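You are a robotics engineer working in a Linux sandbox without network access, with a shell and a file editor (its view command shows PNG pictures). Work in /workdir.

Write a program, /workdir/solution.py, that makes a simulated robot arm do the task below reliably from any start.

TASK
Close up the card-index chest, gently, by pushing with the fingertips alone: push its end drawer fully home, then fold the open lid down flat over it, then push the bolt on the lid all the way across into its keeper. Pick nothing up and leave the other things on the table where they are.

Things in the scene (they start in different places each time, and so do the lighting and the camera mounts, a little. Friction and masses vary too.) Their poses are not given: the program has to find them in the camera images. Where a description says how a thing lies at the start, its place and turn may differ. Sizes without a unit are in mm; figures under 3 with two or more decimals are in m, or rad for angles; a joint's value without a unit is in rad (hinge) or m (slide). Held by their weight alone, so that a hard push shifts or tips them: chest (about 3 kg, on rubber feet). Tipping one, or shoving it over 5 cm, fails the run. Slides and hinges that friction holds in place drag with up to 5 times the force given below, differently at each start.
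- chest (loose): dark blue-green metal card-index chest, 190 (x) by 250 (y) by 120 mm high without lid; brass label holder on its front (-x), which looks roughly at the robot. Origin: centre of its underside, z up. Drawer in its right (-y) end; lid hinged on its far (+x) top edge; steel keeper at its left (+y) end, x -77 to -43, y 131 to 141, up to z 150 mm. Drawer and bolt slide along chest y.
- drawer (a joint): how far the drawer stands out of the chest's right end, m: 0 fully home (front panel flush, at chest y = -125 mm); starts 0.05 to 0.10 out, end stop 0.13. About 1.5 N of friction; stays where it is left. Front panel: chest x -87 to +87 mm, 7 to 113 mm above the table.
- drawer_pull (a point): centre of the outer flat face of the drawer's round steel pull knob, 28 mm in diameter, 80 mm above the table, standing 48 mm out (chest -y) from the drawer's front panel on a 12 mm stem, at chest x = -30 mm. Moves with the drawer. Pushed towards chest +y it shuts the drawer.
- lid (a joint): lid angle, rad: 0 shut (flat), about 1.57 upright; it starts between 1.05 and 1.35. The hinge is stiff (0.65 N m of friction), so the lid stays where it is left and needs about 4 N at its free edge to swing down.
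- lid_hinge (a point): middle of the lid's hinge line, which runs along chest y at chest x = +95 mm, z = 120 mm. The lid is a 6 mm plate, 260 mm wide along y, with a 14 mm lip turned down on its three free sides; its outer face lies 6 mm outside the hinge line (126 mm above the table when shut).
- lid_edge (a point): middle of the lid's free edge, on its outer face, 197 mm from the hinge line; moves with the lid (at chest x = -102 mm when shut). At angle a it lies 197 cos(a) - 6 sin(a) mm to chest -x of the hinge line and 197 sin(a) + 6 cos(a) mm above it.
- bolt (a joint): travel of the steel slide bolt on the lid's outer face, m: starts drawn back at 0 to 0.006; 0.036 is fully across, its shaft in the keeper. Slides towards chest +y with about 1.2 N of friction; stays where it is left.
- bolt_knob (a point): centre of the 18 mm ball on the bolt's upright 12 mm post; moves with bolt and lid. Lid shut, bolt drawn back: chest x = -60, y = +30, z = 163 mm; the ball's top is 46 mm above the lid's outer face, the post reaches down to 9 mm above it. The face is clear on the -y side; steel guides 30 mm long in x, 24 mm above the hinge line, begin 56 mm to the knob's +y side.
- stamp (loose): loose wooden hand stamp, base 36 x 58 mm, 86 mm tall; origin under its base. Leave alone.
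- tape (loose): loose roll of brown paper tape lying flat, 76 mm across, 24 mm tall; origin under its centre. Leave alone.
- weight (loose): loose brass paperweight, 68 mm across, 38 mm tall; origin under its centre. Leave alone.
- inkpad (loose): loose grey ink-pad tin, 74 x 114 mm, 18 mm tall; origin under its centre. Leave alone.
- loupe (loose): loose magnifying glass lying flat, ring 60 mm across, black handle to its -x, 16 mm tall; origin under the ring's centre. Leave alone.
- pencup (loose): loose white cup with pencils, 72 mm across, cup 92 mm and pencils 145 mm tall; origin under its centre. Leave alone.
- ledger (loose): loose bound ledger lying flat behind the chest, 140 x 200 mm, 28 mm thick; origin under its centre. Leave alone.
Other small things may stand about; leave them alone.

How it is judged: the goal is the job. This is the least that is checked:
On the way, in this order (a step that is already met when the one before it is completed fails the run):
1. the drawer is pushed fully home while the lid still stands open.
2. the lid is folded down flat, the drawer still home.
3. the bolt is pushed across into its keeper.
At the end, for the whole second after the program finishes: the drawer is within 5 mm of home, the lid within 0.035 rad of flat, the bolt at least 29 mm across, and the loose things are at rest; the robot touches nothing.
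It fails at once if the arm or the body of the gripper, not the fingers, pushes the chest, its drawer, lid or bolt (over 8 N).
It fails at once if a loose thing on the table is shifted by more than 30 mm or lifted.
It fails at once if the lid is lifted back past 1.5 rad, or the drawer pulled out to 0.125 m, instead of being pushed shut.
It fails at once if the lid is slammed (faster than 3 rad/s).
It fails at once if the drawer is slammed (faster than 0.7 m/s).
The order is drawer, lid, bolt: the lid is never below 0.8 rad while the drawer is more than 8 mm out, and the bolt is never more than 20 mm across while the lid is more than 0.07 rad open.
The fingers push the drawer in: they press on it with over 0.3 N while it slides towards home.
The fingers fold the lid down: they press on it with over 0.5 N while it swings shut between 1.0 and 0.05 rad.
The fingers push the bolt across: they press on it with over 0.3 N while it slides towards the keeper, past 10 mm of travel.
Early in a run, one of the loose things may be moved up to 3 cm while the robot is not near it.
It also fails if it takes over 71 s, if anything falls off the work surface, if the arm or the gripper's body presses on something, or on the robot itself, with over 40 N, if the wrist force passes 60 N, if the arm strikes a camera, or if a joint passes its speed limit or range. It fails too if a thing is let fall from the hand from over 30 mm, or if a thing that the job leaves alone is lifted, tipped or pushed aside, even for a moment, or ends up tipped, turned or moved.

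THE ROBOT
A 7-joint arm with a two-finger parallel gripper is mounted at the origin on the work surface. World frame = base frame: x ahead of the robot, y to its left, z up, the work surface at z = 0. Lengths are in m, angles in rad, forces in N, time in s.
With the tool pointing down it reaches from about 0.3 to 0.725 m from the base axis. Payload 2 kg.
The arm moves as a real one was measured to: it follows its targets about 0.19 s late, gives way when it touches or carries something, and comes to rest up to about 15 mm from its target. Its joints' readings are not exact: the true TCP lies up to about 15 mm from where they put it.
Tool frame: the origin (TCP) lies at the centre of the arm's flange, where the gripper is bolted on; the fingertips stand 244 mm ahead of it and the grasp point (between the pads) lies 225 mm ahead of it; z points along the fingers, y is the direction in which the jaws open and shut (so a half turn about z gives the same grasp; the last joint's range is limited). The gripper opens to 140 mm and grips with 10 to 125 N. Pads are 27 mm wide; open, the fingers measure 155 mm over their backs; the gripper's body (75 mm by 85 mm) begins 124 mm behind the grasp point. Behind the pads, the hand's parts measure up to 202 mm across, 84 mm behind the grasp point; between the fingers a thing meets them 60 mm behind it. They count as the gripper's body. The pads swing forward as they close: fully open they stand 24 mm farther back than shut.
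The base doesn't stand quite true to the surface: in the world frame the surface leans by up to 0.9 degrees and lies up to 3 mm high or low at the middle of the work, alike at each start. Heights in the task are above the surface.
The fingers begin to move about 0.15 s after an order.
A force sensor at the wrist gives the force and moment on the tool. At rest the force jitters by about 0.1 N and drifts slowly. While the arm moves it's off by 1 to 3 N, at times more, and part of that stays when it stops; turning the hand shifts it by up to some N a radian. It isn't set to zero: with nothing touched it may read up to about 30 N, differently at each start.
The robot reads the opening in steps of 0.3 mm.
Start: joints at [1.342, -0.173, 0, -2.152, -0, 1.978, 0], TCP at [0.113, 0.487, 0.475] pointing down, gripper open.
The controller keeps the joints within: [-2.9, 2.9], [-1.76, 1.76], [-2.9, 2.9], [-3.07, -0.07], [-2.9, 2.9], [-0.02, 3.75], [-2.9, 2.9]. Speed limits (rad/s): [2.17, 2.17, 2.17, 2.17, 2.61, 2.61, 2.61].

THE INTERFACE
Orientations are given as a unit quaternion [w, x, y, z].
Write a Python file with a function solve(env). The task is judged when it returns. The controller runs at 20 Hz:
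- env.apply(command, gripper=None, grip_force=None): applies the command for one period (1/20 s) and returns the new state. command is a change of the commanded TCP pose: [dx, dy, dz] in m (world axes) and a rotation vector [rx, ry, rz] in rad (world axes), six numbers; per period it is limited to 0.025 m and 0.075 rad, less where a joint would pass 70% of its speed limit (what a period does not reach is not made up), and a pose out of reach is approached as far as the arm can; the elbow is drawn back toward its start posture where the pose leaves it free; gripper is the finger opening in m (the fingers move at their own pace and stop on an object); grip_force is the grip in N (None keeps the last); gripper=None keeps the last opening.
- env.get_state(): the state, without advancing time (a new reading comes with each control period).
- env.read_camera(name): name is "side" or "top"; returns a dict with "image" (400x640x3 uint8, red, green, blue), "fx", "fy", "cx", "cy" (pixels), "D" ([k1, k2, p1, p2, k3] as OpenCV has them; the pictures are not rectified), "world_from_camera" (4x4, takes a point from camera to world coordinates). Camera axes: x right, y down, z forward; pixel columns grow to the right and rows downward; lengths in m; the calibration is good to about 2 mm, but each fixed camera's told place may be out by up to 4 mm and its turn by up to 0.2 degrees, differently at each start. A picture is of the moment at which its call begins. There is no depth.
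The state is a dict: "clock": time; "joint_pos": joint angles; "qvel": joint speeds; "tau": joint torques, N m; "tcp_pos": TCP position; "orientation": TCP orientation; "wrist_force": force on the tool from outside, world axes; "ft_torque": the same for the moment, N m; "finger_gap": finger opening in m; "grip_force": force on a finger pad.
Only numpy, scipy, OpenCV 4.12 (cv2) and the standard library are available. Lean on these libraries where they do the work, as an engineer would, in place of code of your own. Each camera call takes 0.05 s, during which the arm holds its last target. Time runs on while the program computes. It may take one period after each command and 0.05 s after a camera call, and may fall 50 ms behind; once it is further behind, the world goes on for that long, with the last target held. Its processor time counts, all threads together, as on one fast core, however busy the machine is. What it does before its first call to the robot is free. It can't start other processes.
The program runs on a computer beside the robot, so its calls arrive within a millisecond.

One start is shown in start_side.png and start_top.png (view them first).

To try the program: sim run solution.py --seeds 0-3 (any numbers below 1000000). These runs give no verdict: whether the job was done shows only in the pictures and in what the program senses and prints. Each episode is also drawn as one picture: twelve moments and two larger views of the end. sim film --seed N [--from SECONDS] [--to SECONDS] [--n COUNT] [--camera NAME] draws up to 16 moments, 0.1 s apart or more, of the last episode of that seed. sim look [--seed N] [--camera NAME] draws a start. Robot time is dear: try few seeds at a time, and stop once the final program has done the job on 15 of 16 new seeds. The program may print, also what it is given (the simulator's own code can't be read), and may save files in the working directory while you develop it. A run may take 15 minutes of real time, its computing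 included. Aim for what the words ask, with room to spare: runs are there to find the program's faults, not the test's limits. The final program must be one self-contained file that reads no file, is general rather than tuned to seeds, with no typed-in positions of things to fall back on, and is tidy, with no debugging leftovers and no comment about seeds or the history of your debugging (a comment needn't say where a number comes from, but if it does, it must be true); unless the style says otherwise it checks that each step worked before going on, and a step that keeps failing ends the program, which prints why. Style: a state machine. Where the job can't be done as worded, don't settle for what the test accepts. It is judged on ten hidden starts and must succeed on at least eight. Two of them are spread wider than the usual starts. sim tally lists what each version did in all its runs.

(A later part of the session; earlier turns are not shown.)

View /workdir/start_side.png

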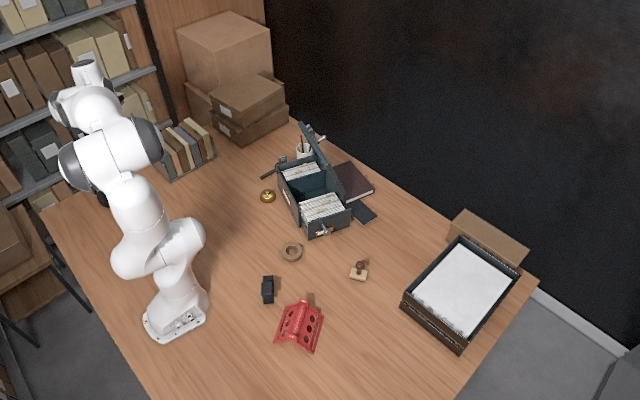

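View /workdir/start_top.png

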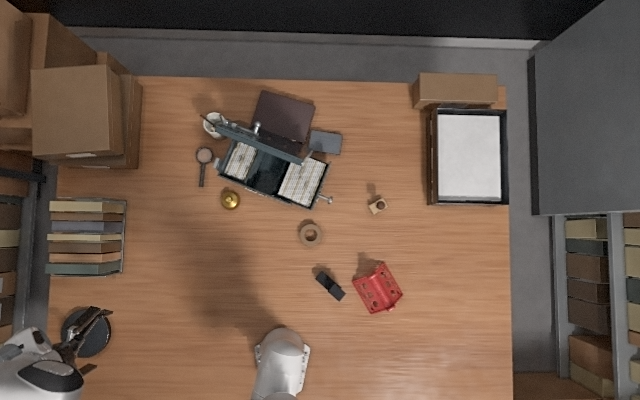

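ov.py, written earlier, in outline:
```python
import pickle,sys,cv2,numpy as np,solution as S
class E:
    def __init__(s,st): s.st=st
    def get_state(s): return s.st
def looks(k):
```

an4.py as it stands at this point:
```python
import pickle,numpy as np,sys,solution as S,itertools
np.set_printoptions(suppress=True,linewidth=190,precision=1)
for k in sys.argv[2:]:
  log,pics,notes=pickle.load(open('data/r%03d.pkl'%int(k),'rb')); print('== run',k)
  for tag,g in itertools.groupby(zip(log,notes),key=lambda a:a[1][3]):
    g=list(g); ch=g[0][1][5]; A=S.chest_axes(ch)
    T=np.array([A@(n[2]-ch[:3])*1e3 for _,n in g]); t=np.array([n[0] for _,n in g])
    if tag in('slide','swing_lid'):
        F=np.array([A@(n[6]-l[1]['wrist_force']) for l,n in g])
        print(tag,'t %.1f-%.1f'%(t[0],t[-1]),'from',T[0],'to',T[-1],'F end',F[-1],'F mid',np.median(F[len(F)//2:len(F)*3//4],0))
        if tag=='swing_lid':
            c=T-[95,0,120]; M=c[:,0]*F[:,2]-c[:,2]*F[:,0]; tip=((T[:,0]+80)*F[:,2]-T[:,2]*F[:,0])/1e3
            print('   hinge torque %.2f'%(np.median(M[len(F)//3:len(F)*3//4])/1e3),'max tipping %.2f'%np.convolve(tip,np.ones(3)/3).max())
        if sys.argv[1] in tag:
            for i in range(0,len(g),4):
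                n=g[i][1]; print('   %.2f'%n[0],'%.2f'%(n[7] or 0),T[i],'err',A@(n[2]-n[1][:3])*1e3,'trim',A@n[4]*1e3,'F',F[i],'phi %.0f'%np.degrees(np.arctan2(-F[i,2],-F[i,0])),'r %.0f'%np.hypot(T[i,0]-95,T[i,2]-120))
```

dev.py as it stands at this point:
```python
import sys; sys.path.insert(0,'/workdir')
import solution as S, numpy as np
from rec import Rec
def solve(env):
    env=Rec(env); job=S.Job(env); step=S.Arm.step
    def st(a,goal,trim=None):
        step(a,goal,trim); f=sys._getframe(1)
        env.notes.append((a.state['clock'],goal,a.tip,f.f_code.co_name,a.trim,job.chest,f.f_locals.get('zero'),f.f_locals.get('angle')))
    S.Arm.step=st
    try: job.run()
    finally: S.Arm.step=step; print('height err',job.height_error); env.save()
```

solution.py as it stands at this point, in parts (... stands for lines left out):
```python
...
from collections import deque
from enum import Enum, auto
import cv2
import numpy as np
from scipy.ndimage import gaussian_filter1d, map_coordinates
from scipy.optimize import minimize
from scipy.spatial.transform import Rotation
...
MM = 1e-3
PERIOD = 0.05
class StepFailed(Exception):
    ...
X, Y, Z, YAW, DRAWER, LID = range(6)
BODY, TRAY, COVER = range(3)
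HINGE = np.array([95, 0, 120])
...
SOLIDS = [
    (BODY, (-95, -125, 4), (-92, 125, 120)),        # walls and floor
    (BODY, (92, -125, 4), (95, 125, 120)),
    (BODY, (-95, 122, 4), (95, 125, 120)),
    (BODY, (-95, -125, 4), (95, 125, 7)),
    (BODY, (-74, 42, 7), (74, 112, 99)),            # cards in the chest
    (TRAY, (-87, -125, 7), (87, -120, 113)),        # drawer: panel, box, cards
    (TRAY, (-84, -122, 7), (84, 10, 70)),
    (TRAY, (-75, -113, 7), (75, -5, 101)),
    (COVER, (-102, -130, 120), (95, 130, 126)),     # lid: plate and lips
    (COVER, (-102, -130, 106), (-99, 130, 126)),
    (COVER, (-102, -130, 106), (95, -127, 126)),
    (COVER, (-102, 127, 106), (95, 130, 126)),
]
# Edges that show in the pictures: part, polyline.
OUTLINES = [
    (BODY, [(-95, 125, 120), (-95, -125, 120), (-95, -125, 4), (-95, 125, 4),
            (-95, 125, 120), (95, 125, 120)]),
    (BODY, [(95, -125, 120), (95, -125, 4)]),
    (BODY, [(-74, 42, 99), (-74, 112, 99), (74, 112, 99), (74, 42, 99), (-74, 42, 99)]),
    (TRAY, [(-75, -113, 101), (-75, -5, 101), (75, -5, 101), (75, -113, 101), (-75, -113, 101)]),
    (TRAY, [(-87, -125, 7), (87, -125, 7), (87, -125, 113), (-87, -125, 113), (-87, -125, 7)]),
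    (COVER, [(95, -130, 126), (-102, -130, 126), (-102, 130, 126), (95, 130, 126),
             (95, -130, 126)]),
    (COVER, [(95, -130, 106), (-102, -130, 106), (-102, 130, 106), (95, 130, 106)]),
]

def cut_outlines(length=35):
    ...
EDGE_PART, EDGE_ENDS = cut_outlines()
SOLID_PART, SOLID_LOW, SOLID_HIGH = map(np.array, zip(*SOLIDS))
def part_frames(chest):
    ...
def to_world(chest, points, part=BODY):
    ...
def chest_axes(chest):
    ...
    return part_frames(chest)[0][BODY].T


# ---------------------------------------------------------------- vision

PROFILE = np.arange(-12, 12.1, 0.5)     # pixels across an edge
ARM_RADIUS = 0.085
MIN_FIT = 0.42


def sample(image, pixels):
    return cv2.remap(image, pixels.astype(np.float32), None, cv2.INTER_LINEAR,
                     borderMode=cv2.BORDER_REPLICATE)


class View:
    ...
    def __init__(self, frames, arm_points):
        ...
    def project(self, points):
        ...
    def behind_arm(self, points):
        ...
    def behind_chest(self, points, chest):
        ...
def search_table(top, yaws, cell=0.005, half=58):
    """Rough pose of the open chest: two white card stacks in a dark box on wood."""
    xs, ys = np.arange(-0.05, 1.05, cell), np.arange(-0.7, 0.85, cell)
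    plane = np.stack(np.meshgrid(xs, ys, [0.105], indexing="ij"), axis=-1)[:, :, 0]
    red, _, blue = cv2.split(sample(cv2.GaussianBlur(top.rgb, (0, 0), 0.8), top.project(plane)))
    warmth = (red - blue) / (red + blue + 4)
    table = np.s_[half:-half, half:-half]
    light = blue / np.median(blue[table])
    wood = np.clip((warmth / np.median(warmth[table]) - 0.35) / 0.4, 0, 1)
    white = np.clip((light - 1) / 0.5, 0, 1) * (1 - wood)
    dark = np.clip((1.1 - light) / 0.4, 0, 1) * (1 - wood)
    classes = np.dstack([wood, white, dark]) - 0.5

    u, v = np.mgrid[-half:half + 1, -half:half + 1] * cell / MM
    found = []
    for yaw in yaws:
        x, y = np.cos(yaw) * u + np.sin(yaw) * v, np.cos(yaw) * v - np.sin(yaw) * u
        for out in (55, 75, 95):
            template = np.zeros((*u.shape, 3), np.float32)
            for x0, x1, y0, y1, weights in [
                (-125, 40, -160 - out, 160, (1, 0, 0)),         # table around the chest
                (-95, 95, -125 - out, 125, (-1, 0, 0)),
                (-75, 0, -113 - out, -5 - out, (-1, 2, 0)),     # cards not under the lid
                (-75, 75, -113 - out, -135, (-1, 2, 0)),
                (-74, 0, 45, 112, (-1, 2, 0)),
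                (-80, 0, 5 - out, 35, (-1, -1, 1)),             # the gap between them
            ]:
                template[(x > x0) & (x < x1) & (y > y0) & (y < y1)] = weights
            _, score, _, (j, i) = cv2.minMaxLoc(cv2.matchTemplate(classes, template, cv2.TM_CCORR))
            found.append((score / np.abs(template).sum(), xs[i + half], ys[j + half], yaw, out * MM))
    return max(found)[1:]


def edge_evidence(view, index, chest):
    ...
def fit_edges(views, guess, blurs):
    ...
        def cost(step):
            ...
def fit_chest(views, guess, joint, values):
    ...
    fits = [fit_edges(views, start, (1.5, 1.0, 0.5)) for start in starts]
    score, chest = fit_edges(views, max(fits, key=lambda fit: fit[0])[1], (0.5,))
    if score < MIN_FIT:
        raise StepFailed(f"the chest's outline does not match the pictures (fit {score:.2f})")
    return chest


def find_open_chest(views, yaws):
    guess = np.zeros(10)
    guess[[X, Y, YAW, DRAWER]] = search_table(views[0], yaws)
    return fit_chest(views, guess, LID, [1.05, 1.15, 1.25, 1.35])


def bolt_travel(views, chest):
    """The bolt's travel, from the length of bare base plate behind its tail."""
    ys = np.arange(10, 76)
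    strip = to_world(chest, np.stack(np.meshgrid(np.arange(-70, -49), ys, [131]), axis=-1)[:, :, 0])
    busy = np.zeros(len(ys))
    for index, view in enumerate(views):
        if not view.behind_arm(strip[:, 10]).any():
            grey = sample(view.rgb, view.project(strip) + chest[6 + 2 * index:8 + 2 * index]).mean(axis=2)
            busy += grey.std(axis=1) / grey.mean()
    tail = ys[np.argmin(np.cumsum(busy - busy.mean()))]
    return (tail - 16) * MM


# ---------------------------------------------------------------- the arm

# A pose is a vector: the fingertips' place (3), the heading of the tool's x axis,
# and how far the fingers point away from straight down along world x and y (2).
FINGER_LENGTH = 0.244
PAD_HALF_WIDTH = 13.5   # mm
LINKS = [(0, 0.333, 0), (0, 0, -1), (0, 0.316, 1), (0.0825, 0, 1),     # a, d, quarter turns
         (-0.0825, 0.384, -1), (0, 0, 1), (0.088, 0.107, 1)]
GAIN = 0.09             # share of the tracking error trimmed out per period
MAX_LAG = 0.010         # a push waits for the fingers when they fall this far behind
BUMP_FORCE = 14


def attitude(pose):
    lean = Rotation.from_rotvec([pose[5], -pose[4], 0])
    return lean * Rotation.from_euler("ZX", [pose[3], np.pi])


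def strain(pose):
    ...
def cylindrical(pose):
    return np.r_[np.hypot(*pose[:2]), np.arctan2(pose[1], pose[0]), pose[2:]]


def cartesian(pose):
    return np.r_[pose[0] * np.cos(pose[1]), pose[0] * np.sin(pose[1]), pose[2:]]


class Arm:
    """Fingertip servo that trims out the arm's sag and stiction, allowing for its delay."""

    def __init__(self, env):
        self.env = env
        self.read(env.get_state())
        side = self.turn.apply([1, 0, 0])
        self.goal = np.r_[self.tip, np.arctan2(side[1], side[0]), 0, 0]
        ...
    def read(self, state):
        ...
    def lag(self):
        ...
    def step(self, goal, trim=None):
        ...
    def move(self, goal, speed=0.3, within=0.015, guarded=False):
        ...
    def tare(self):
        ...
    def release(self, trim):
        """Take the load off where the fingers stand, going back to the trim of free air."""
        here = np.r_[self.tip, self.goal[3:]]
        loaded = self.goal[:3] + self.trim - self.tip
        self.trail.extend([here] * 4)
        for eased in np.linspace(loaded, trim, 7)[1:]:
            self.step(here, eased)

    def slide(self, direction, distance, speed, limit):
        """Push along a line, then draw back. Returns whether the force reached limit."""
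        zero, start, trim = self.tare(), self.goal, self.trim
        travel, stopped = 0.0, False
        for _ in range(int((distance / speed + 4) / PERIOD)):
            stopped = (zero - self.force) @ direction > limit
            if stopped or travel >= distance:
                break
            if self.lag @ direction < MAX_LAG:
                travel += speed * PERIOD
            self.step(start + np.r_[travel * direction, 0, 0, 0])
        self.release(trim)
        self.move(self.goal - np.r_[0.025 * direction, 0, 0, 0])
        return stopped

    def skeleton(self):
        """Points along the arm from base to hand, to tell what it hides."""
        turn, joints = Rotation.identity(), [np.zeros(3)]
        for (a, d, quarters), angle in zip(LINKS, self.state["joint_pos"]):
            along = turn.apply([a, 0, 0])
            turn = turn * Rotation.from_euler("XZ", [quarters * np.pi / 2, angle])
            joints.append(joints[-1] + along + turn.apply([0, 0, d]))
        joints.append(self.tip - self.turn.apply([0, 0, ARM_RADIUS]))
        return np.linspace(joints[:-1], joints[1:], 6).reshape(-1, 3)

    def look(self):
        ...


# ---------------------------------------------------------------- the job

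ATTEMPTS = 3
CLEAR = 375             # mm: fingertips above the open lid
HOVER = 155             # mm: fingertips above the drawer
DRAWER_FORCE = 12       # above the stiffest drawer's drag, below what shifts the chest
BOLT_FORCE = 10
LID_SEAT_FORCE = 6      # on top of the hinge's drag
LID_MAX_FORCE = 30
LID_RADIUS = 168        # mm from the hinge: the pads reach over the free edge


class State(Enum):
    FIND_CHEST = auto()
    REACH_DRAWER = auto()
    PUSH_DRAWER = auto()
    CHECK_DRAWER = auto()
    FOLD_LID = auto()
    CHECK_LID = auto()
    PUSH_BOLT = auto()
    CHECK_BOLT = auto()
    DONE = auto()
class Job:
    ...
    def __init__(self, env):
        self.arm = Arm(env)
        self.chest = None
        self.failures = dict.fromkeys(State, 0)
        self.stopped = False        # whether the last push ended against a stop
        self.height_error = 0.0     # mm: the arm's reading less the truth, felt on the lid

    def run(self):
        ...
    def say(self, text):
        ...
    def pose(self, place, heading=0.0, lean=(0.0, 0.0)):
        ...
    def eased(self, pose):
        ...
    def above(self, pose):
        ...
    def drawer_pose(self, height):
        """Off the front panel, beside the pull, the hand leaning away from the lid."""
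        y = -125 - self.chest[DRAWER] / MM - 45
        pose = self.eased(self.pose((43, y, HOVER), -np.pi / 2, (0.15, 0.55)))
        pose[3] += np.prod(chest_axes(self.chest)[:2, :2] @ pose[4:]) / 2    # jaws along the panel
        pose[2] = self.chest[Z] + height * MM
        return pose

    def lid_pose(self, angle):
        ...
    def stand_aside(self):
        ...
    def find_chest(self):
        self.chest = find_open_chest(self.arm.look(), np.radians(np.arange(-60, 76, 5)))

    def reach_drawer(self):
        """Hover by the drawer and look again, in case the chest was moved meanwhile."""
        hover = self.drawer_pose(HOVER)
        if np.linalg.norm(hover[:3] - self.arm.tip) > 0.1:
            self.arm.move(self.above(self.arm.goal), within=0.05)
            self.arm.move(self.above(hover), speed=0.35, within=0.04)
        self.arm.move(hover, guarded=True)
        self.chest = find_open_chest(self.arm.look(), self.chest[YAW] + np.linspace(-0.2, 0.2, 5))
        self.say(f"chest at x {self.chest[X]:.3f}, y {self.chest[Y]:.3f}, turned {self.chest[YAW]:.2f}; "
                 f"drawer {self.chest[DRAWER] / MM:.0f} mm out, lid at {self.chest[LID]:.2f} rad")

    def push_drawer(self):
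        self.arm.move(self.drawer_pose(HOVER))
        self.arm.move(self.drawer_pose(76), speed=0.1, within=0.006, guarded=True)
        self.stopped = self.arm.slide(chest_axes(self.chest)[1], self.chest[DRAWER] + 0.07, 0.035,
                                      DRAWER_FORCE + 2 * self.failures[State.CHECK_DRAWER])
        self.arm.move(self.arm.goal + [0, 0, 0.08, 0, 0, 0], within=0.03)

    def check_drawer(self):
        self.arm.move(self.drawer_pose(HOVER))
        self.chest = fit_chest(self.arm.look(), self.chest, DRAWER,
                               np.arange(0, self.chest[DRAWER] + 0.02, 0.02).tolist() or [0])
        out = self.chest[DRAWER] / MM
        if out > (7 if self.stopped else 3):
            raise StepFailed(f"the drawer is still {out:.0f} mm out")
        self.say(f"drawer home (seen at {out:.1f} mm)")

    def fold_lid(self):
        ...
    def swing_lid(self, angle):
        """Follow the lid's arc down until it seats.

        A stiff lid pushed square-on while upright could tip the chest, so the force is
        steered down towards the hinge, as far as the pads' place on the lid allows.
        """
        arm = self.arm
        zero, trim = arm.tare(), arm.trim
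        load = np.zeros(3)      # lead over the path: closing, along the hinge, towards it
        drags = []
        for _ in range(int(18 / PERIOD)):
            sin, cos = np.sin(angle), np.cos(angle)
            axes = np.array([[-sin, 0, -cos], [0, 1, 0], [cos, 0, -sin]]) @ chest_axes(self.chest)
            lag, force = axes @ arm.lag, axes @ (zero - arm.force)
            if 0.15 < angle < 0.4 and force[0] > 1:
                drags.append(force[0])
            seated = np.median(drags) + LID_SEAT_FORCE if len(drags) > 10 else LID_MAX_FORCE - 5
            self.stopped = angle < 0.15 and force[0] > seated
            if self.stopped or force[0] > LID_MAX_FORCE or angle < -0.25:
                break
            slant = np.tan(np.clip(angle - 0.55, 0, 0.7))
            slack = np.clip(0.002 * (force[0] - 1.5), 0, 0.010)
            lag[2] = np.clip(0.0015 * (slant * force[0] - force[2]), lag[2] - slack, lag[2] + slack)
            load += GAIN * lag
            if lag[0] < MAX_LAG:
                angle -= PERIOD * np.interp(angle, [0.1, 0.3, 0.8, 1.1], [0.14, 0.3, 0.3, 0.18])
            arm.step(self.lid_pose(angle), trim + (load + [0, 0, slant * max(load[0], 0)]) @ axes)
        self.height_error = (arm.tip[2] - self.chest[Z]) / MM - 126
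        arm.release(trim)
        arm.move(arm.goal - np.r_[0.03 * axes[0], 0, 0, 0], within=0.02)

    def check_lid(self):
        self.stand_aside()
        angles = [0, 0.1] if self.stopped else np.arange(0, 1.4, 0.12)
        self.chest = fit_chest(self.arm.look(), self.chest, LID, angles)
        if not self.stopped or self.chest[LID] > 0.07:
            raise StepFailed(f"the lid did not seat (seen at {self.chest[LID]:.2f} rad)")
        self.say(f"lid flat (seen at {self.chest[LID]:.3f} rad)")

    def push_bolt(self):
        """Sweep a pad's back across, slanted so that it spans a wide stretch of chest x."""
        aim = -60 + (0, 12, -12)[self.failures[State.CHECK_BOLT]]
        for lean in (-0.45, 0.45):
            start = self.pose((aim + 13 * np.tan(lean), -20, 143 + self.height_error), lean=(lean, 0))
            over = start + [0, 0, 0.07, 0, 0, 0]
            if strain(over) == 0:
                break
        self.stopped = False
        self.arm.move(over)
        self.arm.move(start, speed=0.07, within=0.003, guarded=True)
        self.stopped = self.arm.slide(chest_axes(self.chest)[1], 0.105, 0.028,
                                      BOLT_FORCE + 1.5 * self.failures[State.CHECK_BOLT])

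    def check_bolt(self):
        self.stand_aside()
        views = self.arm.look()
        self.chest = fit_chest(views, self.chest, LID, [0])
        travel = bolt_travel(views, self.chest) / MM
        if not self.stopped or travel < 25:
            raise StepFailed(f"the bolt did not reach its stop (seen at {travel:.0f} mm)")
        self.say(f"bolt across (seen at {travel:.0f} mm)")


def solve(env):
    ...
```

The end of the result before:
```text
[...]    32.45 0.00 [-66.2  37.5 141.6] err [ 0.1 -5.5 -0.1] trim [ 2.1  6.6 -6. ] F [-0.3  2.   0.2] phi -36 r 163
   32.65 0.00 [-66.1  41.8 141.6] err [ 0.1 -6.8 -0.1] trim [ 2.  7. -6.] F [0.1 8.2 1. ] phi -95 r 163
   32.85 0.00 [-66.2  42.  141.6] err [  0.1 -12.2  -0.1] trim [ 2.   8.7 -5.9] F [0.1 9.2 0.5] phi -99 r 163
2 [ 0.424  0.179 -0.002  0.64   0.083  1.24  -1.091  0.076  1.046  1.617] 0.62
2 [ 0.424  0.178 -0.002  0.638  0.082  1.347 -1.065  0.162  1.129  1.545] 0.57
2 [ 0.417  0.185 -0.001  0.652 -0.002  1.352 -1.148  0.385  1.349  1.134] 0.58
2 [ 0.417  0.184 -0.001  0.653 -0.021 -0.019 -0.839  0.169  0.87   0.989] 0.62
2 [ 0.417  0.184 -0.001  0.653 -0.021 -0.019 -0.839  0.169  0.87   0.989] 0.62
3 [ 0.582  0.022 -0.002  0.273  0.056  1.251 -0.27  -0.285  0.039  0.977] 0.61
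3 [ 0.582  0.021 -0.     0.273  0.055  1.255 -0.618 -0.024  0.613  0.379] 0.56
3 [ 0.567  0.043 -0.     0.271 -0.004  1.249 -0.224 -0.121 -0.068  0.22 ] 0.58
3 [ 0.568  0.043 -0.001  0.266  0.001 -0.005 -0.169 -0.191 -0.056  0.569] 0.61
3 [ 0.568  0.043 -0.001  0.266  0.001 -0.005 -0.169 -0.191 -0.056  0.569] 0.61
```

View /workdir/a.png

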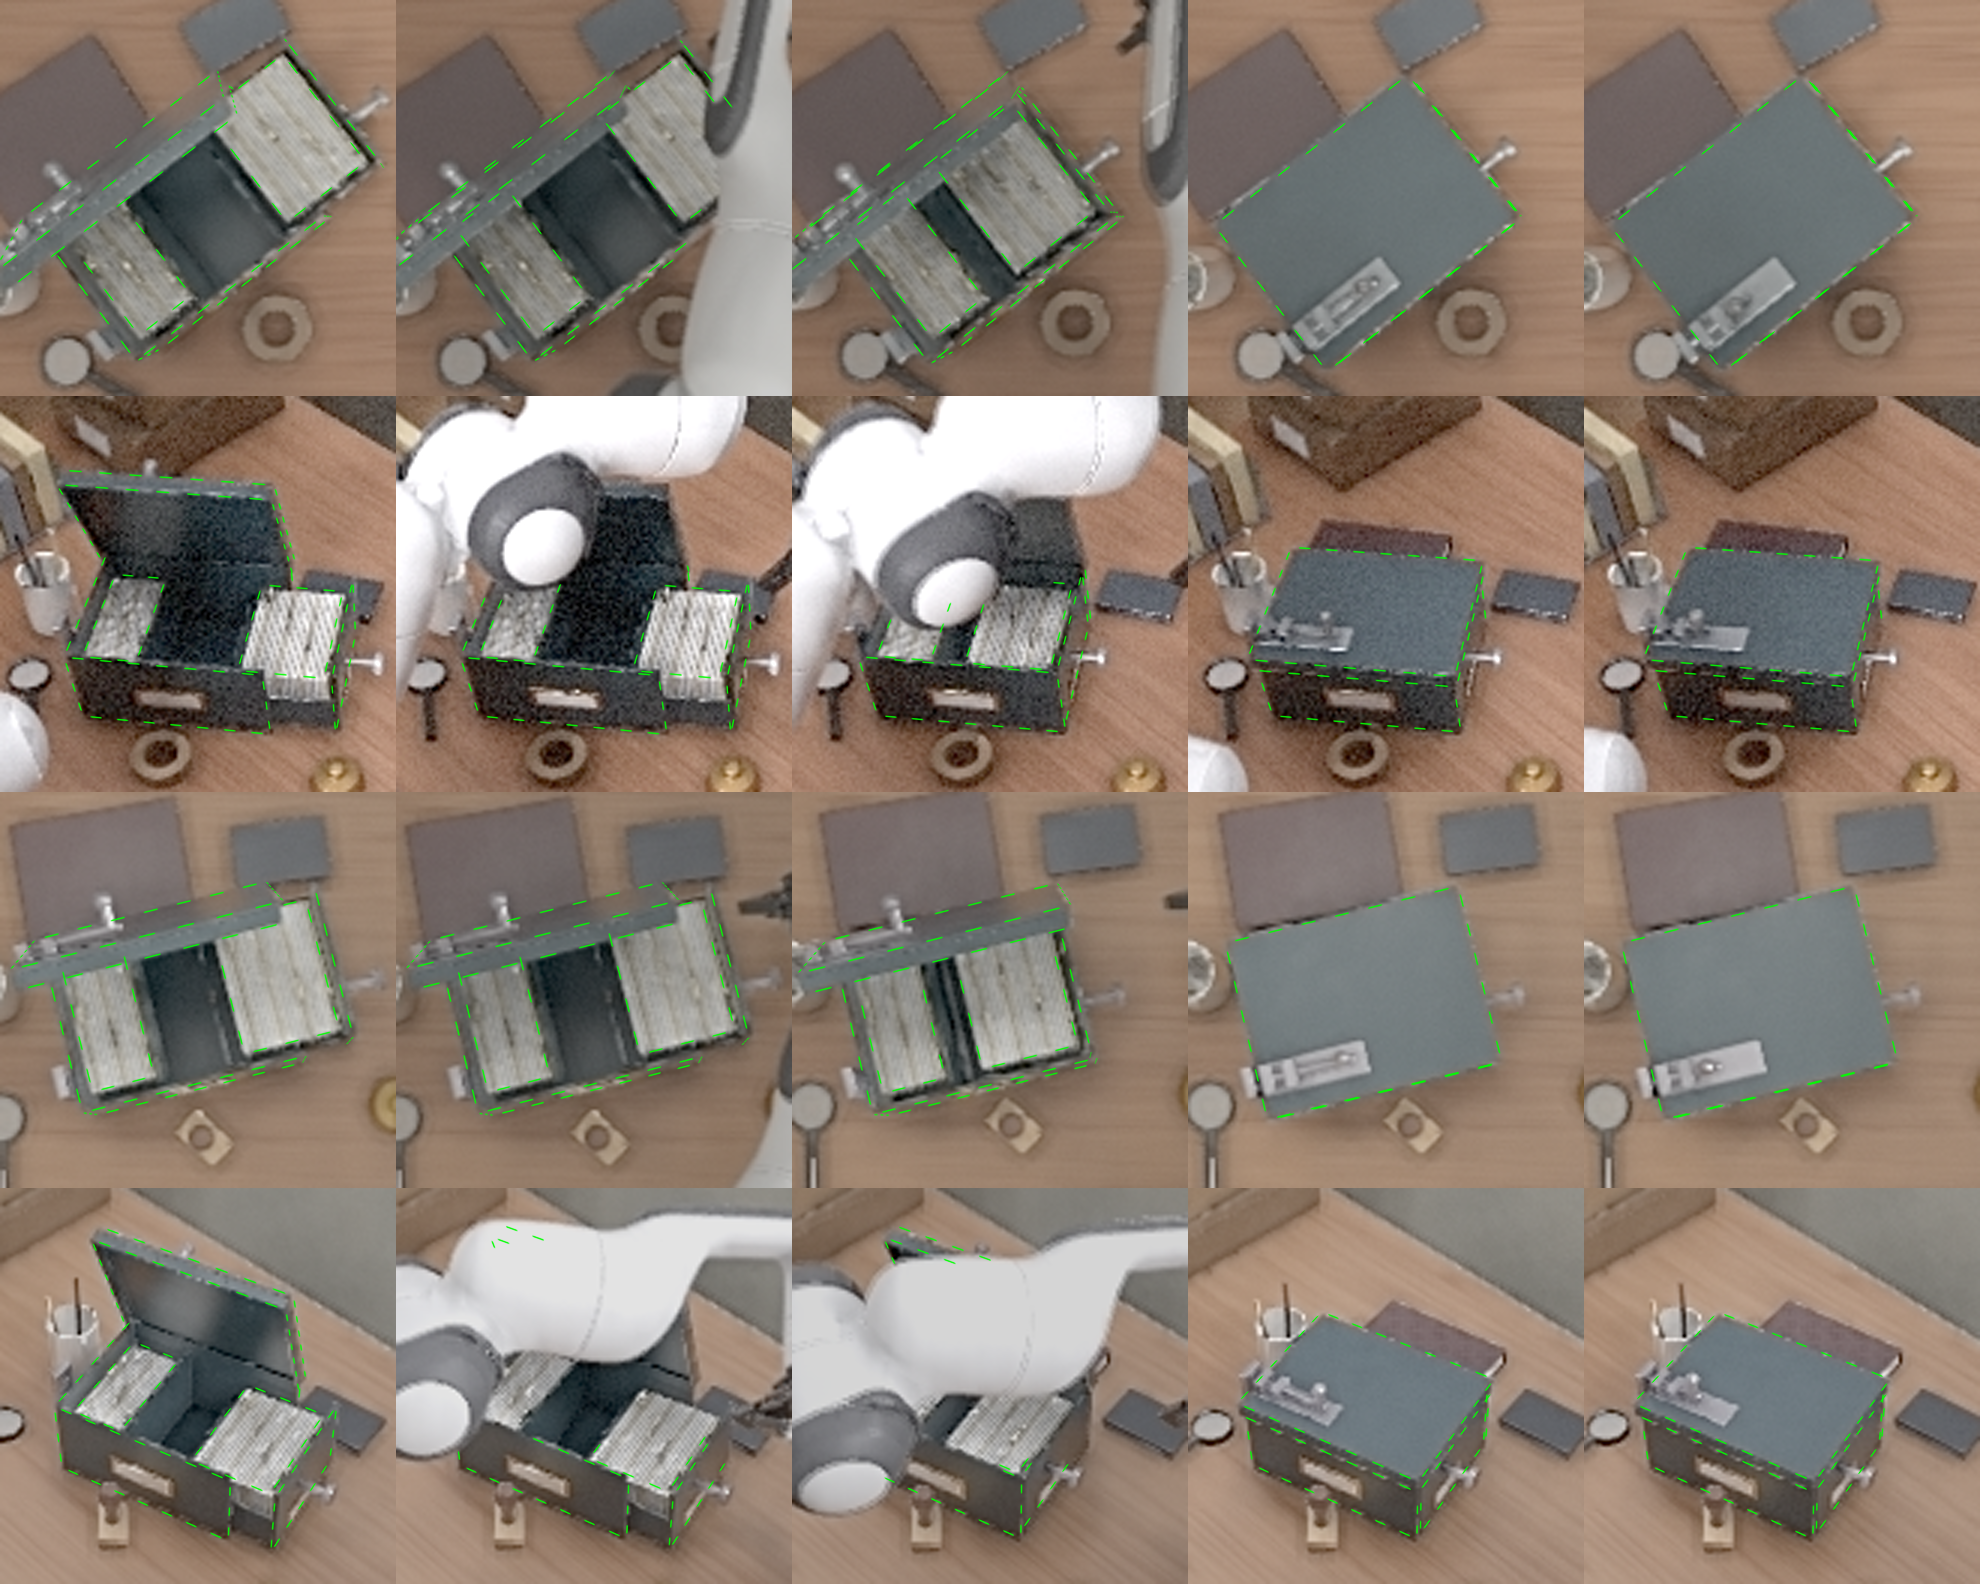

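```bash
cd /workdir; python3 - <<'E'
s=open('solution.py').read()
def rep(a,b):
    global s
    assert s.count(a)>=1,a
    s=s.replace(a,b)
def between(a,b,new):
    global s
    i=s.index(a); j=s.index(b,i); s=s[:i]+new+s[j:]
between("    def slide(","    def skeleton",'''    def slide(self, direction, gap, stroke, least_force):
        """Push a slide, gap ahead and stroke long, to its stop; then draw back.

        The chest slips at little more than a stiff slide's drag, so the stop is told by
        the fingers stalling while the force climbs just past the drag felt before it.
        Returns how far beyond its expected place the stop lay, or None if none was felt.
        """
        zero, start, free = self.tare(), self.goal, self.trim
        up = np.array([0, 0, 1])
        axes = np.array([direction, np.cross(up, direction), up])
        places, forces = [], []
        travel, last, surplus = 0.0, gap + stroke + 0.025, None
        for _ in range(int(12 / PERIOD)):
            lag, force = axes @ self.lag, axes @ (zero - self.force)
            place = (self.tip - start[:3]) @ direction
            places.append(place)
            forces.append(force[0])
            push = np.mean(forces[-3:])
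            if push > 3.5 and place > gap - 0.02:   # touching: at most the stroke is left
                last = min(last, place + stroke + 0.008)
            before = [f for p, f in zip(places, forces) if 0.002 < place - p < 0.012]
            if place > gap + stroke / 2 and before and place - places[-4] < 0.001:
                if push > max(np.percentile(before, 75) + STOP_FORCE, least_force):
                    surplus = place - gap - stroke
            if surplus is not None or place > last or push > MAX_SLIDE_FORCE:
                break
            if lag[0] < MAX_LAG:
                travel += PERIOD * np.interp(gap + stroke - travel, [0.01, 0.03], [0.016, 0.035])
            lag[1:] = give_way(lag[1:], force[1:], push)
            self.step(start + np.r_[travel * direction, 0, 0, 0], self.trim + GAIN * lag @ axes)
        self.release(free)
        self.move(self.goal - np.r_[0.025 * direction, 0, 0, 0])
        return surplus

''')
rep('''class Arm:
''','''def give_way(lag, side_force, push):
    """Sideways error to trim: a pushing finger may stray a little to shed side force."""
    slack = np.clip(0.003 * (push - 1.5), 0, 0.010)
    return np.clip(-0.0015 * side_force, lag - slack, lag + slack)


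class Arm:
''')
rep("MAX_LAG = 0.010 ","MAX_LAG = 0.008 ")
rep("BUMP_FORCE = 14\n","BUMP_FORCE = 10\nSTOP_FORCE = 1.5        # on top of a slide's drag\nMAX_SLIDE_FORCE = 14\n")
rep("np.linspace(loaded, trim, 7)[1:]","np.linspace(loaded, trim, 5)[1:]")
between("DRAWER_FORCE = 12","LID_SEAT_FORCE",'''DRAWER_GAP = 32         # mm between fingers and panel before the push
BOLT_GAP = 28           # mm between fingers and knob before the push
BOLT_STROKE = 36        # mm
RETRY_FORCE = 9         # above the stiffest slide's drag
''')
rep("y = -125 - self.chest[DRAWER] / MM - 45","y = -125 - self.chest[DRAWER] / MM - PAD_HALF_WIDTH - DRAWER_GAP")
rep('''            slack = np.clip(0.002 * (force[0] - 1.5), 0, 0.010)
            lag[2] = np.clip(0.0015 * (slant * force[0] - force[2]), lag[2] - slack, lag[2] + slack)
''','''            lag[1:] = give_way(lag[1:], force[1:] - [0, slant * force[0]], force[0])
''')
between("def find_open_chest","def bolt_travel",'''def find_open_chest(views, yaws, lid_angles):
    guess = np.zeros(10)
    guess[[X, Y, YAW, DRAWER]] = search_table(views[0], yaws)
    return fit_chest(views, guess, LID, lid_angles)


''')
rep("find_open_chest(self.arm.look(), np.radians(np.arange(-60, 76, 5)))","find_open_chest(self.arm.look(), np.radians(np.arange(-60, 76, 5)),\n                                     [1.05, 1.15, 1.25, 1.35])")
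rep("self.chest[YAW] + np.linspace(-0.2, 0.2, 5))","self.chest[YAW] + np.linspace(-0.2, 0.2, 5),\n                                     [self.chest[LID]])")
between("        self.stopped = self.arm.slide(chest_axes(self.chest)[1], self.chest[DRAWER]","        self.arm.move(self.arm.goal + [0, 0, 0.08",'''        surplus = self.arm.slide(chest_axes(self.chest)[1], DRAWER_GAP * MM, self.chest[DRAWER],
                                 RETRY_FORCE if self.failures[State.CHECK_DRAWER] else 0)
        self.stopped = surplus is not None
        self.error[Y] = surplus / MM if self.stopped else 0
''')
between("        self.chest = fit_chest(self.arm.look(), self.chest, DRAWER,","        out = self",'''        self.chest = fit_chest(self.arm.look(), self.chest, DRAWER,
                               np.linspace(0, self.chest[DRAWER], 5))
''')
rep("if out > (7 if self.stopped else 3):","if out > (4.5 if self.stopped else 3):")
rep("        self.height_error = 0.0     # mm: the arm's reading less the truth, felt on the lid\n","        self.error = np.zeros(3)    # mm, chest frame: the arm's reading less the truth, by touch\n        self.bolt = 0.0             # mm: the bolt's travel when last seen\n")
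rep("self.height_error = (arm","self.error[Z] = (arm")
rep("self.chest[LID] > 0.07","self.chest[LID] > 0.1")
between("        aim = -60 +","            over = start",'''        retries = self.failures[State.CHECK_BOLT]
        aim = np.array([-60 + (0, 12, -12)[retries], 30 - 9 - PAD_THICKNESS - BOLT_GAP, 143])
        for lean in (-0.45, 0.45):
            start = self.pose(aim + [13 * np.tan(lean), 0, 0] + self.error, lean=(lean, 0))
''')
rep("PAD_HALF_WIDTH = 13.5   # mm\n","PAD_HALF_WIDTH = 13.5   # mm\nPAD_THICKNESS = 7.5     # mm\n")
between("        self.stopped = self.arm.slide(chest_axes(self.chest)[1], 0.105","    def check_bolt",'''        surplus = self.arm.slide(chest_axes(self.chest)[1], (BOLT_GAP + self.bolt) * MM,
                                 (BOLT_STROKE - self.bolt) * MM, RETRY_FORCE if retries else 0)
        self.stopped = surplus is not None

''')
between("        travel = bolt_travel","\n\ndef solve",'''        self.bolt = np.clip(bolt_travel(views, self.chest) / MM, 0, BOLT_STROKE)
        if self.bolt < (30 if self.stopped else 34):
            raise StepFailed(f"the bolt is only {self.bolt:.0f} mm across")
        self.say(f"bolt across (seen at {self.bolt:.0f} mm)")
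''')
rep("(-75, -113, 7), (75, -5, 101)","(-75, -110, 7), (75, -2, 101)")
rep("[(-75, -113, 101), (-75, -5, 101), (75, -5, 101), (75, -113, 101), (-75, -113, 101)]","[(-75, -110, 101), (-75, -2, 101), (75, -2, 101), (75, -110, 101), (-75, -110, 101)]")
rep("-113 - out","-110 - out"); rep("-5 - out, (-1, 2","-2 - out, (-1, 2")
open('solution.py','w').write(s)
E
sed -i 's/job.height_error/job.error/' dev.py
cat > t5.py <<'E'
from ov import *
for k in sys.argv[1:]:
    L=looks(k)
    c=S.find_open_chest(L[0][0],np.radians(np.arange(-60,76,5)),[1.05,1.15,1.25,1.35]); print(k,c,round(S.fit_edges(L[0][0],c,(.5,))[0],3))
    c=S.find_open_chest(L[1][0],c[3]+np.linspace(-.2,.2,5),[c[5]]); print(' ',c,round(S.fit_edges(L[1][0],c,(.5,))[0],3))
    c=S.fit_chest(L[2][0],c,4,np.linspace(0,c[4],5)); print(' ',c,round(S.fit_edges(L[2][0],c,(.5,))[0],3))
    for V,_ in L[3:]:
        c=S.fit_chest(V,c,5,[0,.1]); print(' ',c,round(S.fit_edges(V,c,(.5,))[0],3),'bolt',S.bolt_travel(V,c))
E
OMP_NUM_THREADS=1 python3 t5.py 1 2 3 4; python3 ov.py 1 4 >/dev/null
```

View /workdir/a.png

```text
1 [ 0.541  0.024 -0.002 -0.416  0.084  1.217 -0.15  -0.909 -0.297  1.379] 0.64
  [ 0.543  0.025 -0.    -0.413  0.084  1.215  0.03  -0.274 -0.287  0.161] 0.601
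  [ 0.543  0.025 -0.    -0.415 -0.003  1.218  0.13  -0.294 -0.38   0.234] 0.581
  [ 0.542  0.024 -0.    -0.423  0.002 -0.048 -0.096 -0.518 -0.211  0.754] 0.613 bolt 0.007
  [ 0.542  0.024 -0.    -0.422  0.002 -0.049 -0.099 -0.51  -0.202  0.752] 0.612 bolt 0.038
2 [ 0.424  0.179 -0.003  0.641  0.087  1.24  -1.193  0.145  1.164  1.632] 0.62
  [ 0.424  0.178 -0.002  0.638  0.087  1.25  -1.375  0.407  1.324  1.527] 0.586
  [ 0.417  0.185 -0.001  0.651 -0.     1.249 -1.245  0.477  1.328  1.04 ] 0.596
  [ 0.417  0.184 -0.001  0.653 -0.021 -0.019 -0.84   0.169  0.869  0.987] 0.619 bolt 0.032
  [ 0.417  0.185 -0.001  0.649 -0.021 -0.022 -0.796  0.205  0.864  0.902] 0.619 bolt 0.037
3 [ 0.582  0.022 -0.002  0.273  0.058  1.25  -0.218 -0.297 -0.022  0.95 ] 0.608
  [ 0.582  0.021 -0.     0.272  0.058  1.256 -0.425 -0.118  0.303  0.276] 0.556
  [ 0.566  0.042 -0.     0.271 -0.002  1.253 -0.203 -0.193  0.078  0.225] 0.581
  [ 0.568  0.043 -0.001  0.265  0.    -0.004 -0.19  -0.201 -0.064  0.574] 0.608 bolt 0.026000000000000002
  [ 0.568  0.043 -0.001  0.266  0.001 -0.006 -0.174 -0.202 -0.042  0.552] 0.609 bolt 0.037
4 [ 0.503  0.097 -0.     0.013  0.089  1.257  0.314 -0.292 -0.399  0.295] 0.63
  [ 0.503  0.096  0.     0.012  0.091  1.252  0.1   -0.4   -0.466  0.323] 0.621
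  [ 0.503  0.097  0.001  0.016 -0.     1.254  0.506 -0.285 -0.616 -0.255] 0.604
  [ 0.506  0.098 -0.     0.018  0.004  0.002  0.478 -0.354 -0.691  0.12 ] 0.62 bolt 0.005
  [ 0.506  0.098 -0.     0.017  0.005 -0.005  0.519 -0.333 -0.734  0.101] 0.62 bolt 0.039
```

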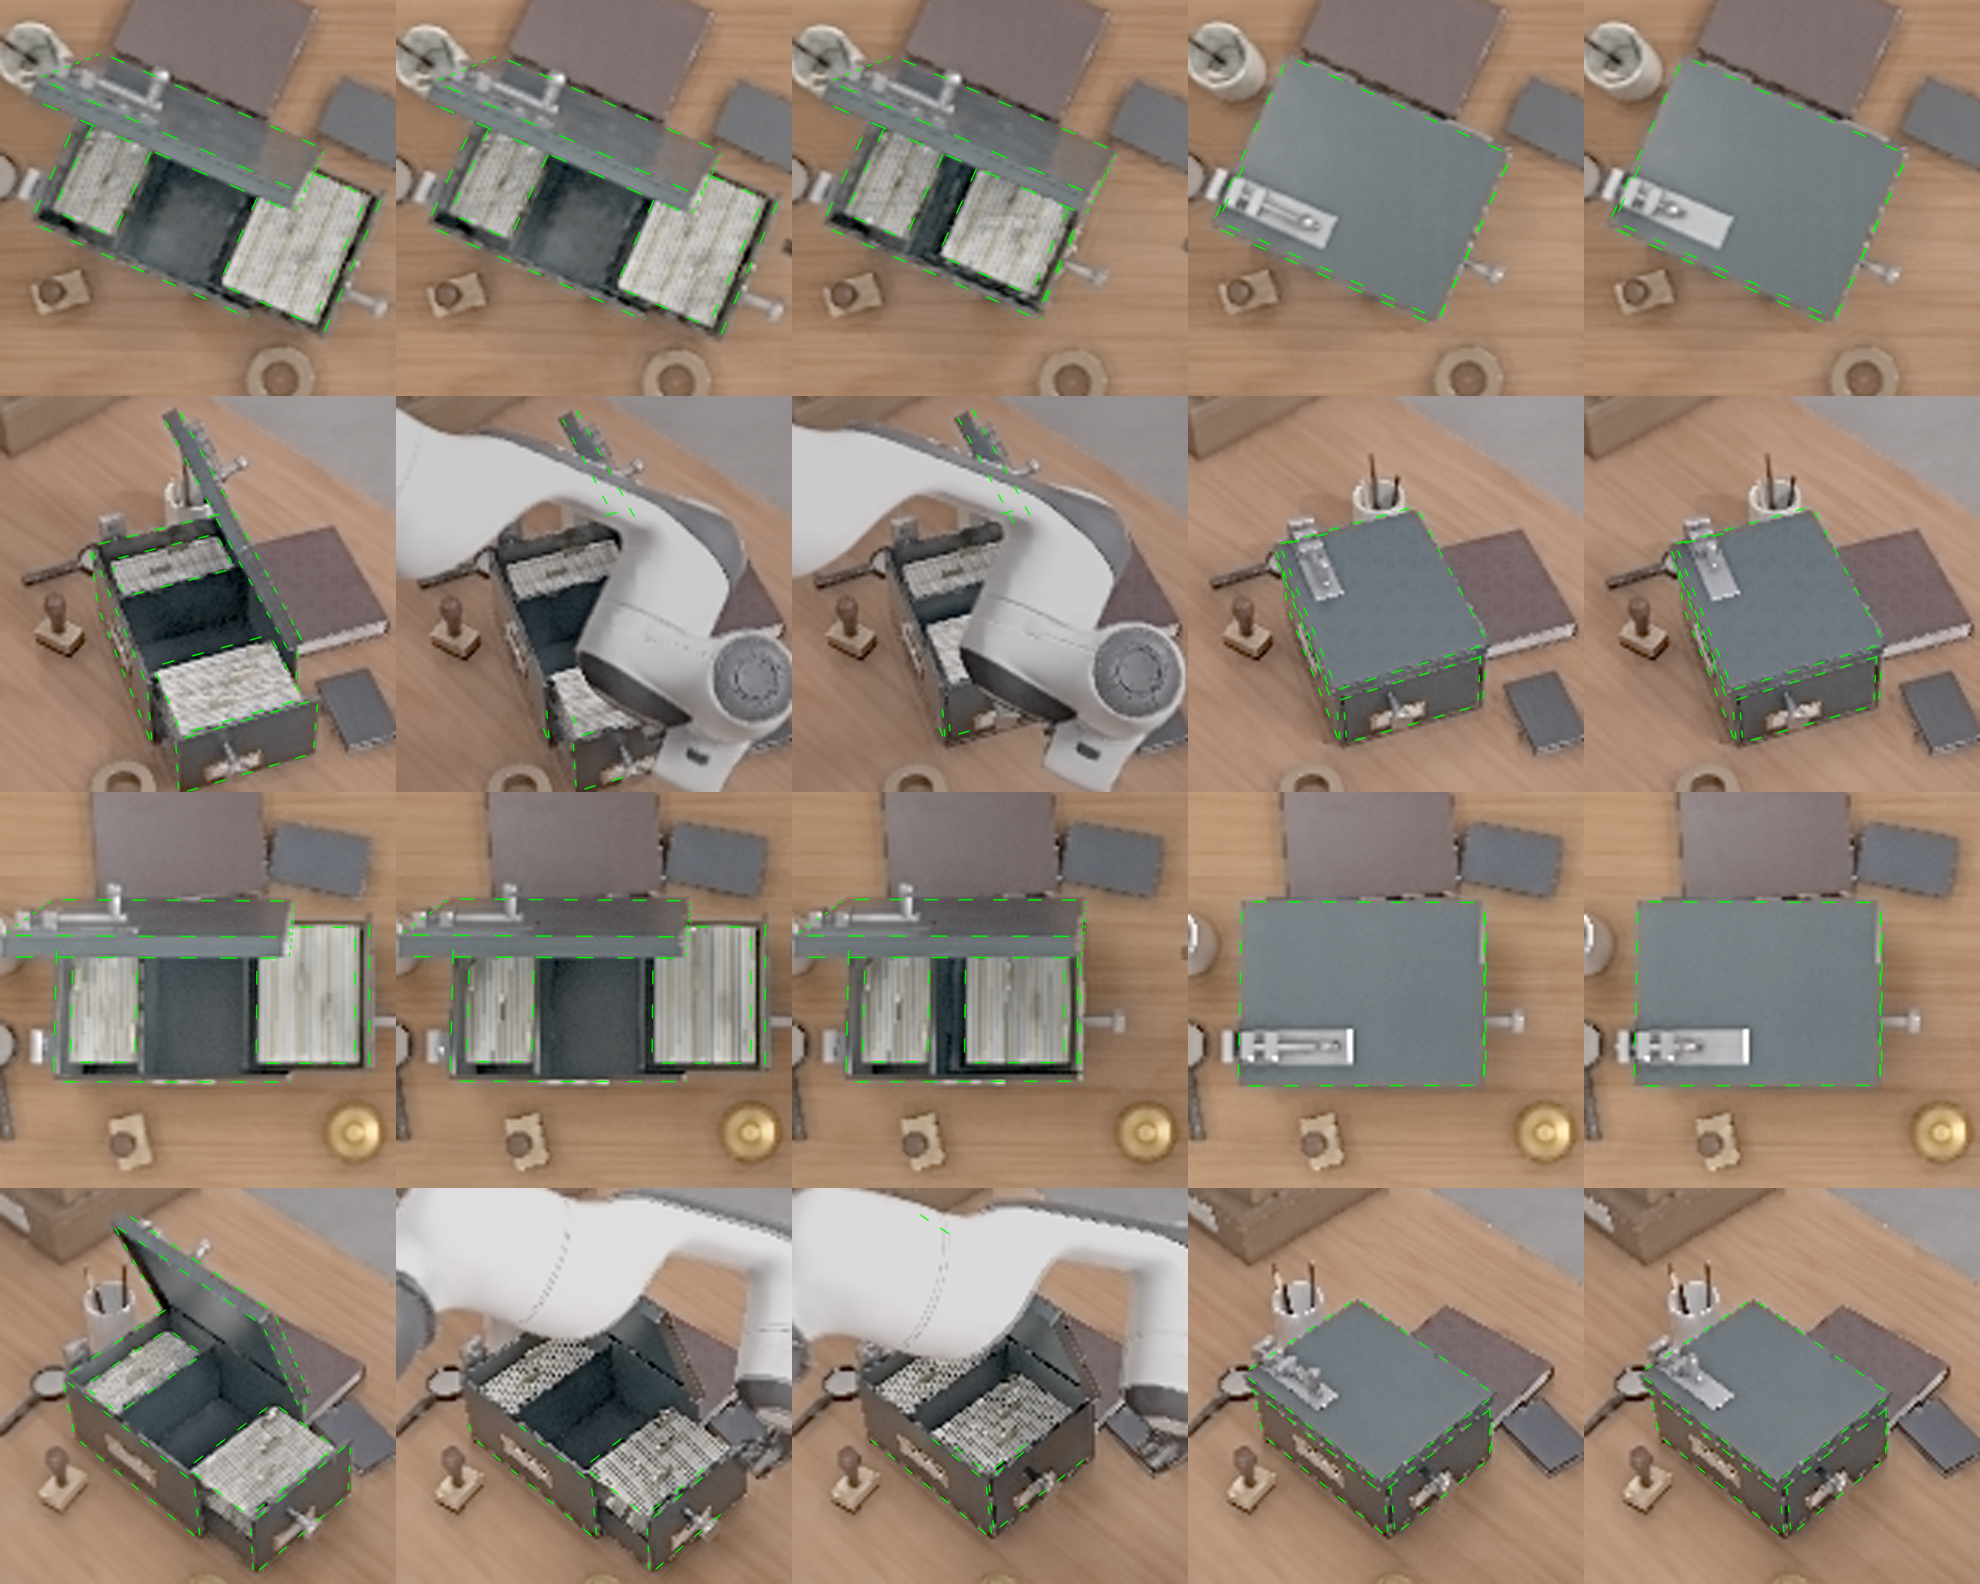

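```bash
cd /workdir; cat > t6.py <<'E'
from ov import *
np.set_printoptions(precision=0,linewidth=250)
for k in sys.argv[1:]:
    for V,c in looks(k)[3:]:
        ys=np.arange(8,76,3)
        strip=S.to_world(c,np.stack(np.meshgrid(np.arange(-70,-49),ys,[131]),-1)[:,:,0])
        for i,v in enumerate(V):
            g=S.sample(v.rgb,v.project(strip)+c[6+2*i:8+2*i]).mean(2)
            print(k,i,' '.join('%3.0f'%x for x in 100*g.std(1)/g.mean()))
        print()
print('   ',' '.join('%3.0f'%x for x in ys))
E
python3 t6.py 1 2 3 4
```

```text
1 0   4   5   2   2   4  11  13  12  12  23  19   8  10  11  10  11  10  11   9   8   9   7   7
1 1   8   4   6   9  10  12  23  15  13  14  12  11   9   7   7  10  25  33  26  21  16  12  10

1 0   4   4   1   1   1   1   1   1   1   1   1   1   1   1   1   3   8  15  18  15  19  22  12
1 1   5   1   1   1   1   1   1   2   2   2   2   2   3   4   6   6   6  14  18   9   8   8   9

2 0   2   3   2   2   1   3   9  13  20  11   5   8   7   6  10   8   8   9  14  17  18  19  18
2 1   5   2   4   4   6   7  11  15  11   6   7   9  12  14  13  13  11  12  14  17  19  19  18

2 0   1   3   1   1   1   1   1   1   1   1   1   2   2   2   2   2   5   9  12  16  13   6   7
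2 1   4   4   3   3   4   3   3   4   6   4   5   6   5   6   6   6  11  15  16   9   5   3  10

3 0   7   4   3   3   4   7   7   8  17  15   9   9   8   9   9   8   7   7   7   7   6   6   6
3 1   5   4   2   4   5   8  14  16   7   3   5   7  14  14  16  21  20  17  21  21  17  17  22

3 0   7   4   2   1   1   1   1   1   1   1   1   1   1   1   2   3   7   8  10  17  25  16   9
3 1   5   3   3   2   2   2   2   2   3   4   4   4   4   3   4   6  10  18  28  15   6   5   9

4 0   4   1   7   3   6  14  15  11   8  11  10   7   9  10   9  11  13  13  13  13  15  17  19
4 1  28  12   5   6  11  17  18  16  19  18  13  16  16  16  13  11  12  11  13   9  17  17  15

4 0   3   1   4   1   1   1   1   1   1   1   2   2   2   1   1   3   8  13  15   8  19  20  16
4 1  22  10   3   1   1   2   2   2   2   2   2   2   3   2   4   5   5  11  24  20  11   7   6

      8  11  14  17  20  23  26  29  32  35  38  41  44  47  50  53  56  59  62  65  68  71  74
```

```bash
cd /workdir; python3 - <<'E'
s=open('solution.py').read()
i=s.index("def bolt_travel"); j=s.index("# ------",i)
s=s[:i]+'''def bolt_travel(top, chest):
    """The bolt's travel in mm, from the length of bare base plate behind its tail."""
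    ys = np.arange(14, 70)
    strip = np.stack(np.meshgrid(np.arange(-70, -49), ys, [131]), axis=-1)[:, :, 0]
    grey = sample(top.rgb, top.project(to_world(chest, strip)) + chest[6:8]).mean(axis=2)
    contrast = np.minimum(grey.std(axis=1) / grey.mean(), 2 * BARE_CONTRAST)
    tail = ys[np.argmin(np.cumsum(contrast - BARE_CONTRAST))]
    return tail - 18


'''+s[j:]
s=s.replace("MIN_FIT = 0.42\n","MIN_FIT = 0.42          # mean edge strength of an acceptable fit\nBARE_CONTRAST = 0.045   # the bolt's bare base plate shows less than this\n")
s=s.replace("bolt_travel(views, self.chest) / MM","bolt_travel(views[0], self.chest)")
open('solution.py','w').write(s)
E
sed -i 's/bolt_travel(V,c)/bolt_travel(V[0],c)/' t5.py; OMP_NUM_THREADS=1 python3 t5.py 1 2 3 4 | grep -o 'bolt.*'
cat >> an4.py <<'E'
  C=[]
  for n in notes:
      if not C or n[5] is not C[-1]: C.append(n[5])
  print('chest shifts',[round(float(np.linalg.norm((b-a)[:2])*1e3),1) for a,b in zip(C,C[1:])])
E
sim run dev.py --seeds 0-3; python3 an4.py none 5 6 7 8
```

```text
bolt 2
bolt 36
bolt 6
bolt 37
bolt 2
bolt 36
bolt 0
bolt 35
seed 0: ran (39.73 s, 1.13 s of it while the program computed)
  peaks (forces smoothed over 0.04 s; joint_speed as a share of its limit): {'wrist_N': 10.55, 'joint_speed': 0.52}
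  printed:
      6.2 s  chest at x 0.543, y 0.025, turned -0.41; drawer 85 mm out, lid at 1.21 rad
     14.0 s  drawer home (seen at -2.2 mm)
     28.5 s  lid flat (seen at -0.050 rad)
     38.2 s  bolt across (seen at 35 mm)
     38.2 s  the chest is closed and bolted
    height err [ 0.         -6.43927887 -1.23462154]
    saved 6
seed 1: ran (36.45 s, 1.0 s of it while the program computed)
  peaks (forces smoothed over 0.04 s; joint_speed as a share of its limit): {'wrist_N': 8.15, 'joint_speed': 0.52}
  printed:
      4.8 s  chest at x 0.424, y 0.178, turned 0.64; drawer 88 mm out, lid at 1.25 rad
     13.1 s  drawer home (seen at -0.3 mm)
     27.1 s  lid flat (seen at -0.020 rad)
     34.9 s  bolt across (seen at 36 mm)
     34.9 s  the chest is closed and bolted
    height err [ 0.         -6.64048125 -1.24221113]
    saved 5
seed 2: ran (37.67 s, 0.97 s of it while the program computed)
  peaks (forces smoothed over 0.04 s; joint_speed as a share of its limit): {'wrist_N': 10.63, 'joint_speed': 0.55}
  printed:
      5.6 s  chest at x 0.503, y 0.096, turned 0.01; drawer 90 mm out, lid at 1.25 rad
     13.5 s  drawer home (seen at -0.4 mm)
     28.0 s  lid flat (seen at 0.003 rad)
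     36.1 s  bolt across (seen at 35 mm)
     36.1 s  the chest is closed and bolted
    height err [ 0.         -4.50249227 -3.30524971]
    saved 8
seed 3: ran (37.69 s, 0.79 s of it while the program computed)
  peaks (forces smoothed over 0.04 s; joint_speed as a share of its limit): {'wrist_N': 10.29, 'joint_speed': 0.52}
  printed:
      5.0 s  chest at x 0.582, y 0.021, turned 0.27; drawer 57 mm out, lid at 1.26 rad
     13.0 s  drawer home (seen at -0.9 mm)
     28.4 s  lid flat (seen at -0.009 rad)
     36.1 s  bolt across (seen at 34 mm)
     36.1 s  the chest is closed and bolted
    height err [ 0.         -0.61689814 -1.03145974]
    saved 7
seed 0 drawn, picture: /workdir/pics/film_21_0.png
seed 1 drawn, picture: /workdir/pics/film_21_1.png
seed 2 drawn, picture: /workdir/pics/film_21_2.png
seed 3 drawn, picture: /workdir/pics/film_21_3.png
4 run
== run 5
slide t 6.7-11.4 from [  40.2 -254.1   70.6] to [  46.7 -145.1   75. ] F end [-0.3  8.  -0. ] F mid [-1.5  6.   0.1]
swing_lid t 17.3-24.6 from [ 99.5 -34.6 287.5] to [-54.3 -38.2 124.8] F end [  2.   -2.1 -13. ] F mid [-2.9  1.  -4. ]
   hinge torque 0.72 max tipping 1.51
slide t 29.9-32.6 from [-67.5 -21.3 138.6] to [-66.1  40.9 141.8] F end [0.1 5.1 0.2] F mid [ 0.   2.5 -0.2]
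chest shifts [1.2, 0.4, 0.9]
== run 6
slide t 8.2-12.3 from [  40.  -254.8   67.4] to [  50.5 -144.9   74.8] F end [-0.9  5.7 -0.5] F mid [-1.5  3.8 -0. ]
swing_lid t 18.2-25.9 from [ 97.2 -33.1 287.6] to [-60.5 -37.4 124.8] F end [-0.2  2.6 -8.3] F mid [-3.9 -0.4 -1.3]
   hinge torque 0.57 max tipping 1.64
slide t 32.3-35.5 from [-65.5 -20.4 141.7] to [-69.   45.8 143.5] F end [ 0.9  7.7 -0.4] F mid [ 1.7  4.8 -1.1]
chest shifts [2.8, 0.3, 1.6]
== run 7
slide t 7.0-11.3 from [  40.6 -224.6   71.3] to [  46.7 -139.1   75.3] F end [-0.4  9.3 -0.6] F mid [-0.9  7.3 -0.1]
swing_lid t 17.8-25.9 from [102.7 -36.1 293.5] to [-55.5 -35.4 125. ] F end [-0.6 -0.1 -9.3] F mid [-4.1  0.8 -1.8]
   hinge torque 0.63 max tipping 1.43
slide t 31.4-33.8 from [-67.2 -15.4 139.6] to [-66.7  44.1 141.4] F end [0.1 4.1 0.5] F mid [ 0.1  1.9 -0.3]
chest shifts [1.2, 1.5, 2.3]
== run 8
slide t 7.5-11.9 from [  39.9 -258.8   69. ] to [  49.1 -143.    76.1] F end [-3.8  5.7 -0.5] F mid [-3.9  3.8  0.1]
swing_lid t 17.7-25.7 from [100.8 -35.3 287.4] to [-54.1 -38.3 122.7] F end [  2.   -0.2 -10. ] F mid [-2.6 -0.  -3.3]
   hinge torque 0.67 max tipping 1.67
slide t 30.9-33.7 from [-66.9 -19.1 136. ] to [-66.5  44.3 139.4] F end [ 2.1  4.1 -1.1] F mid [0.4 1.6 1.6]
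chest shifts [0.5, 0.6, 3.0]
```

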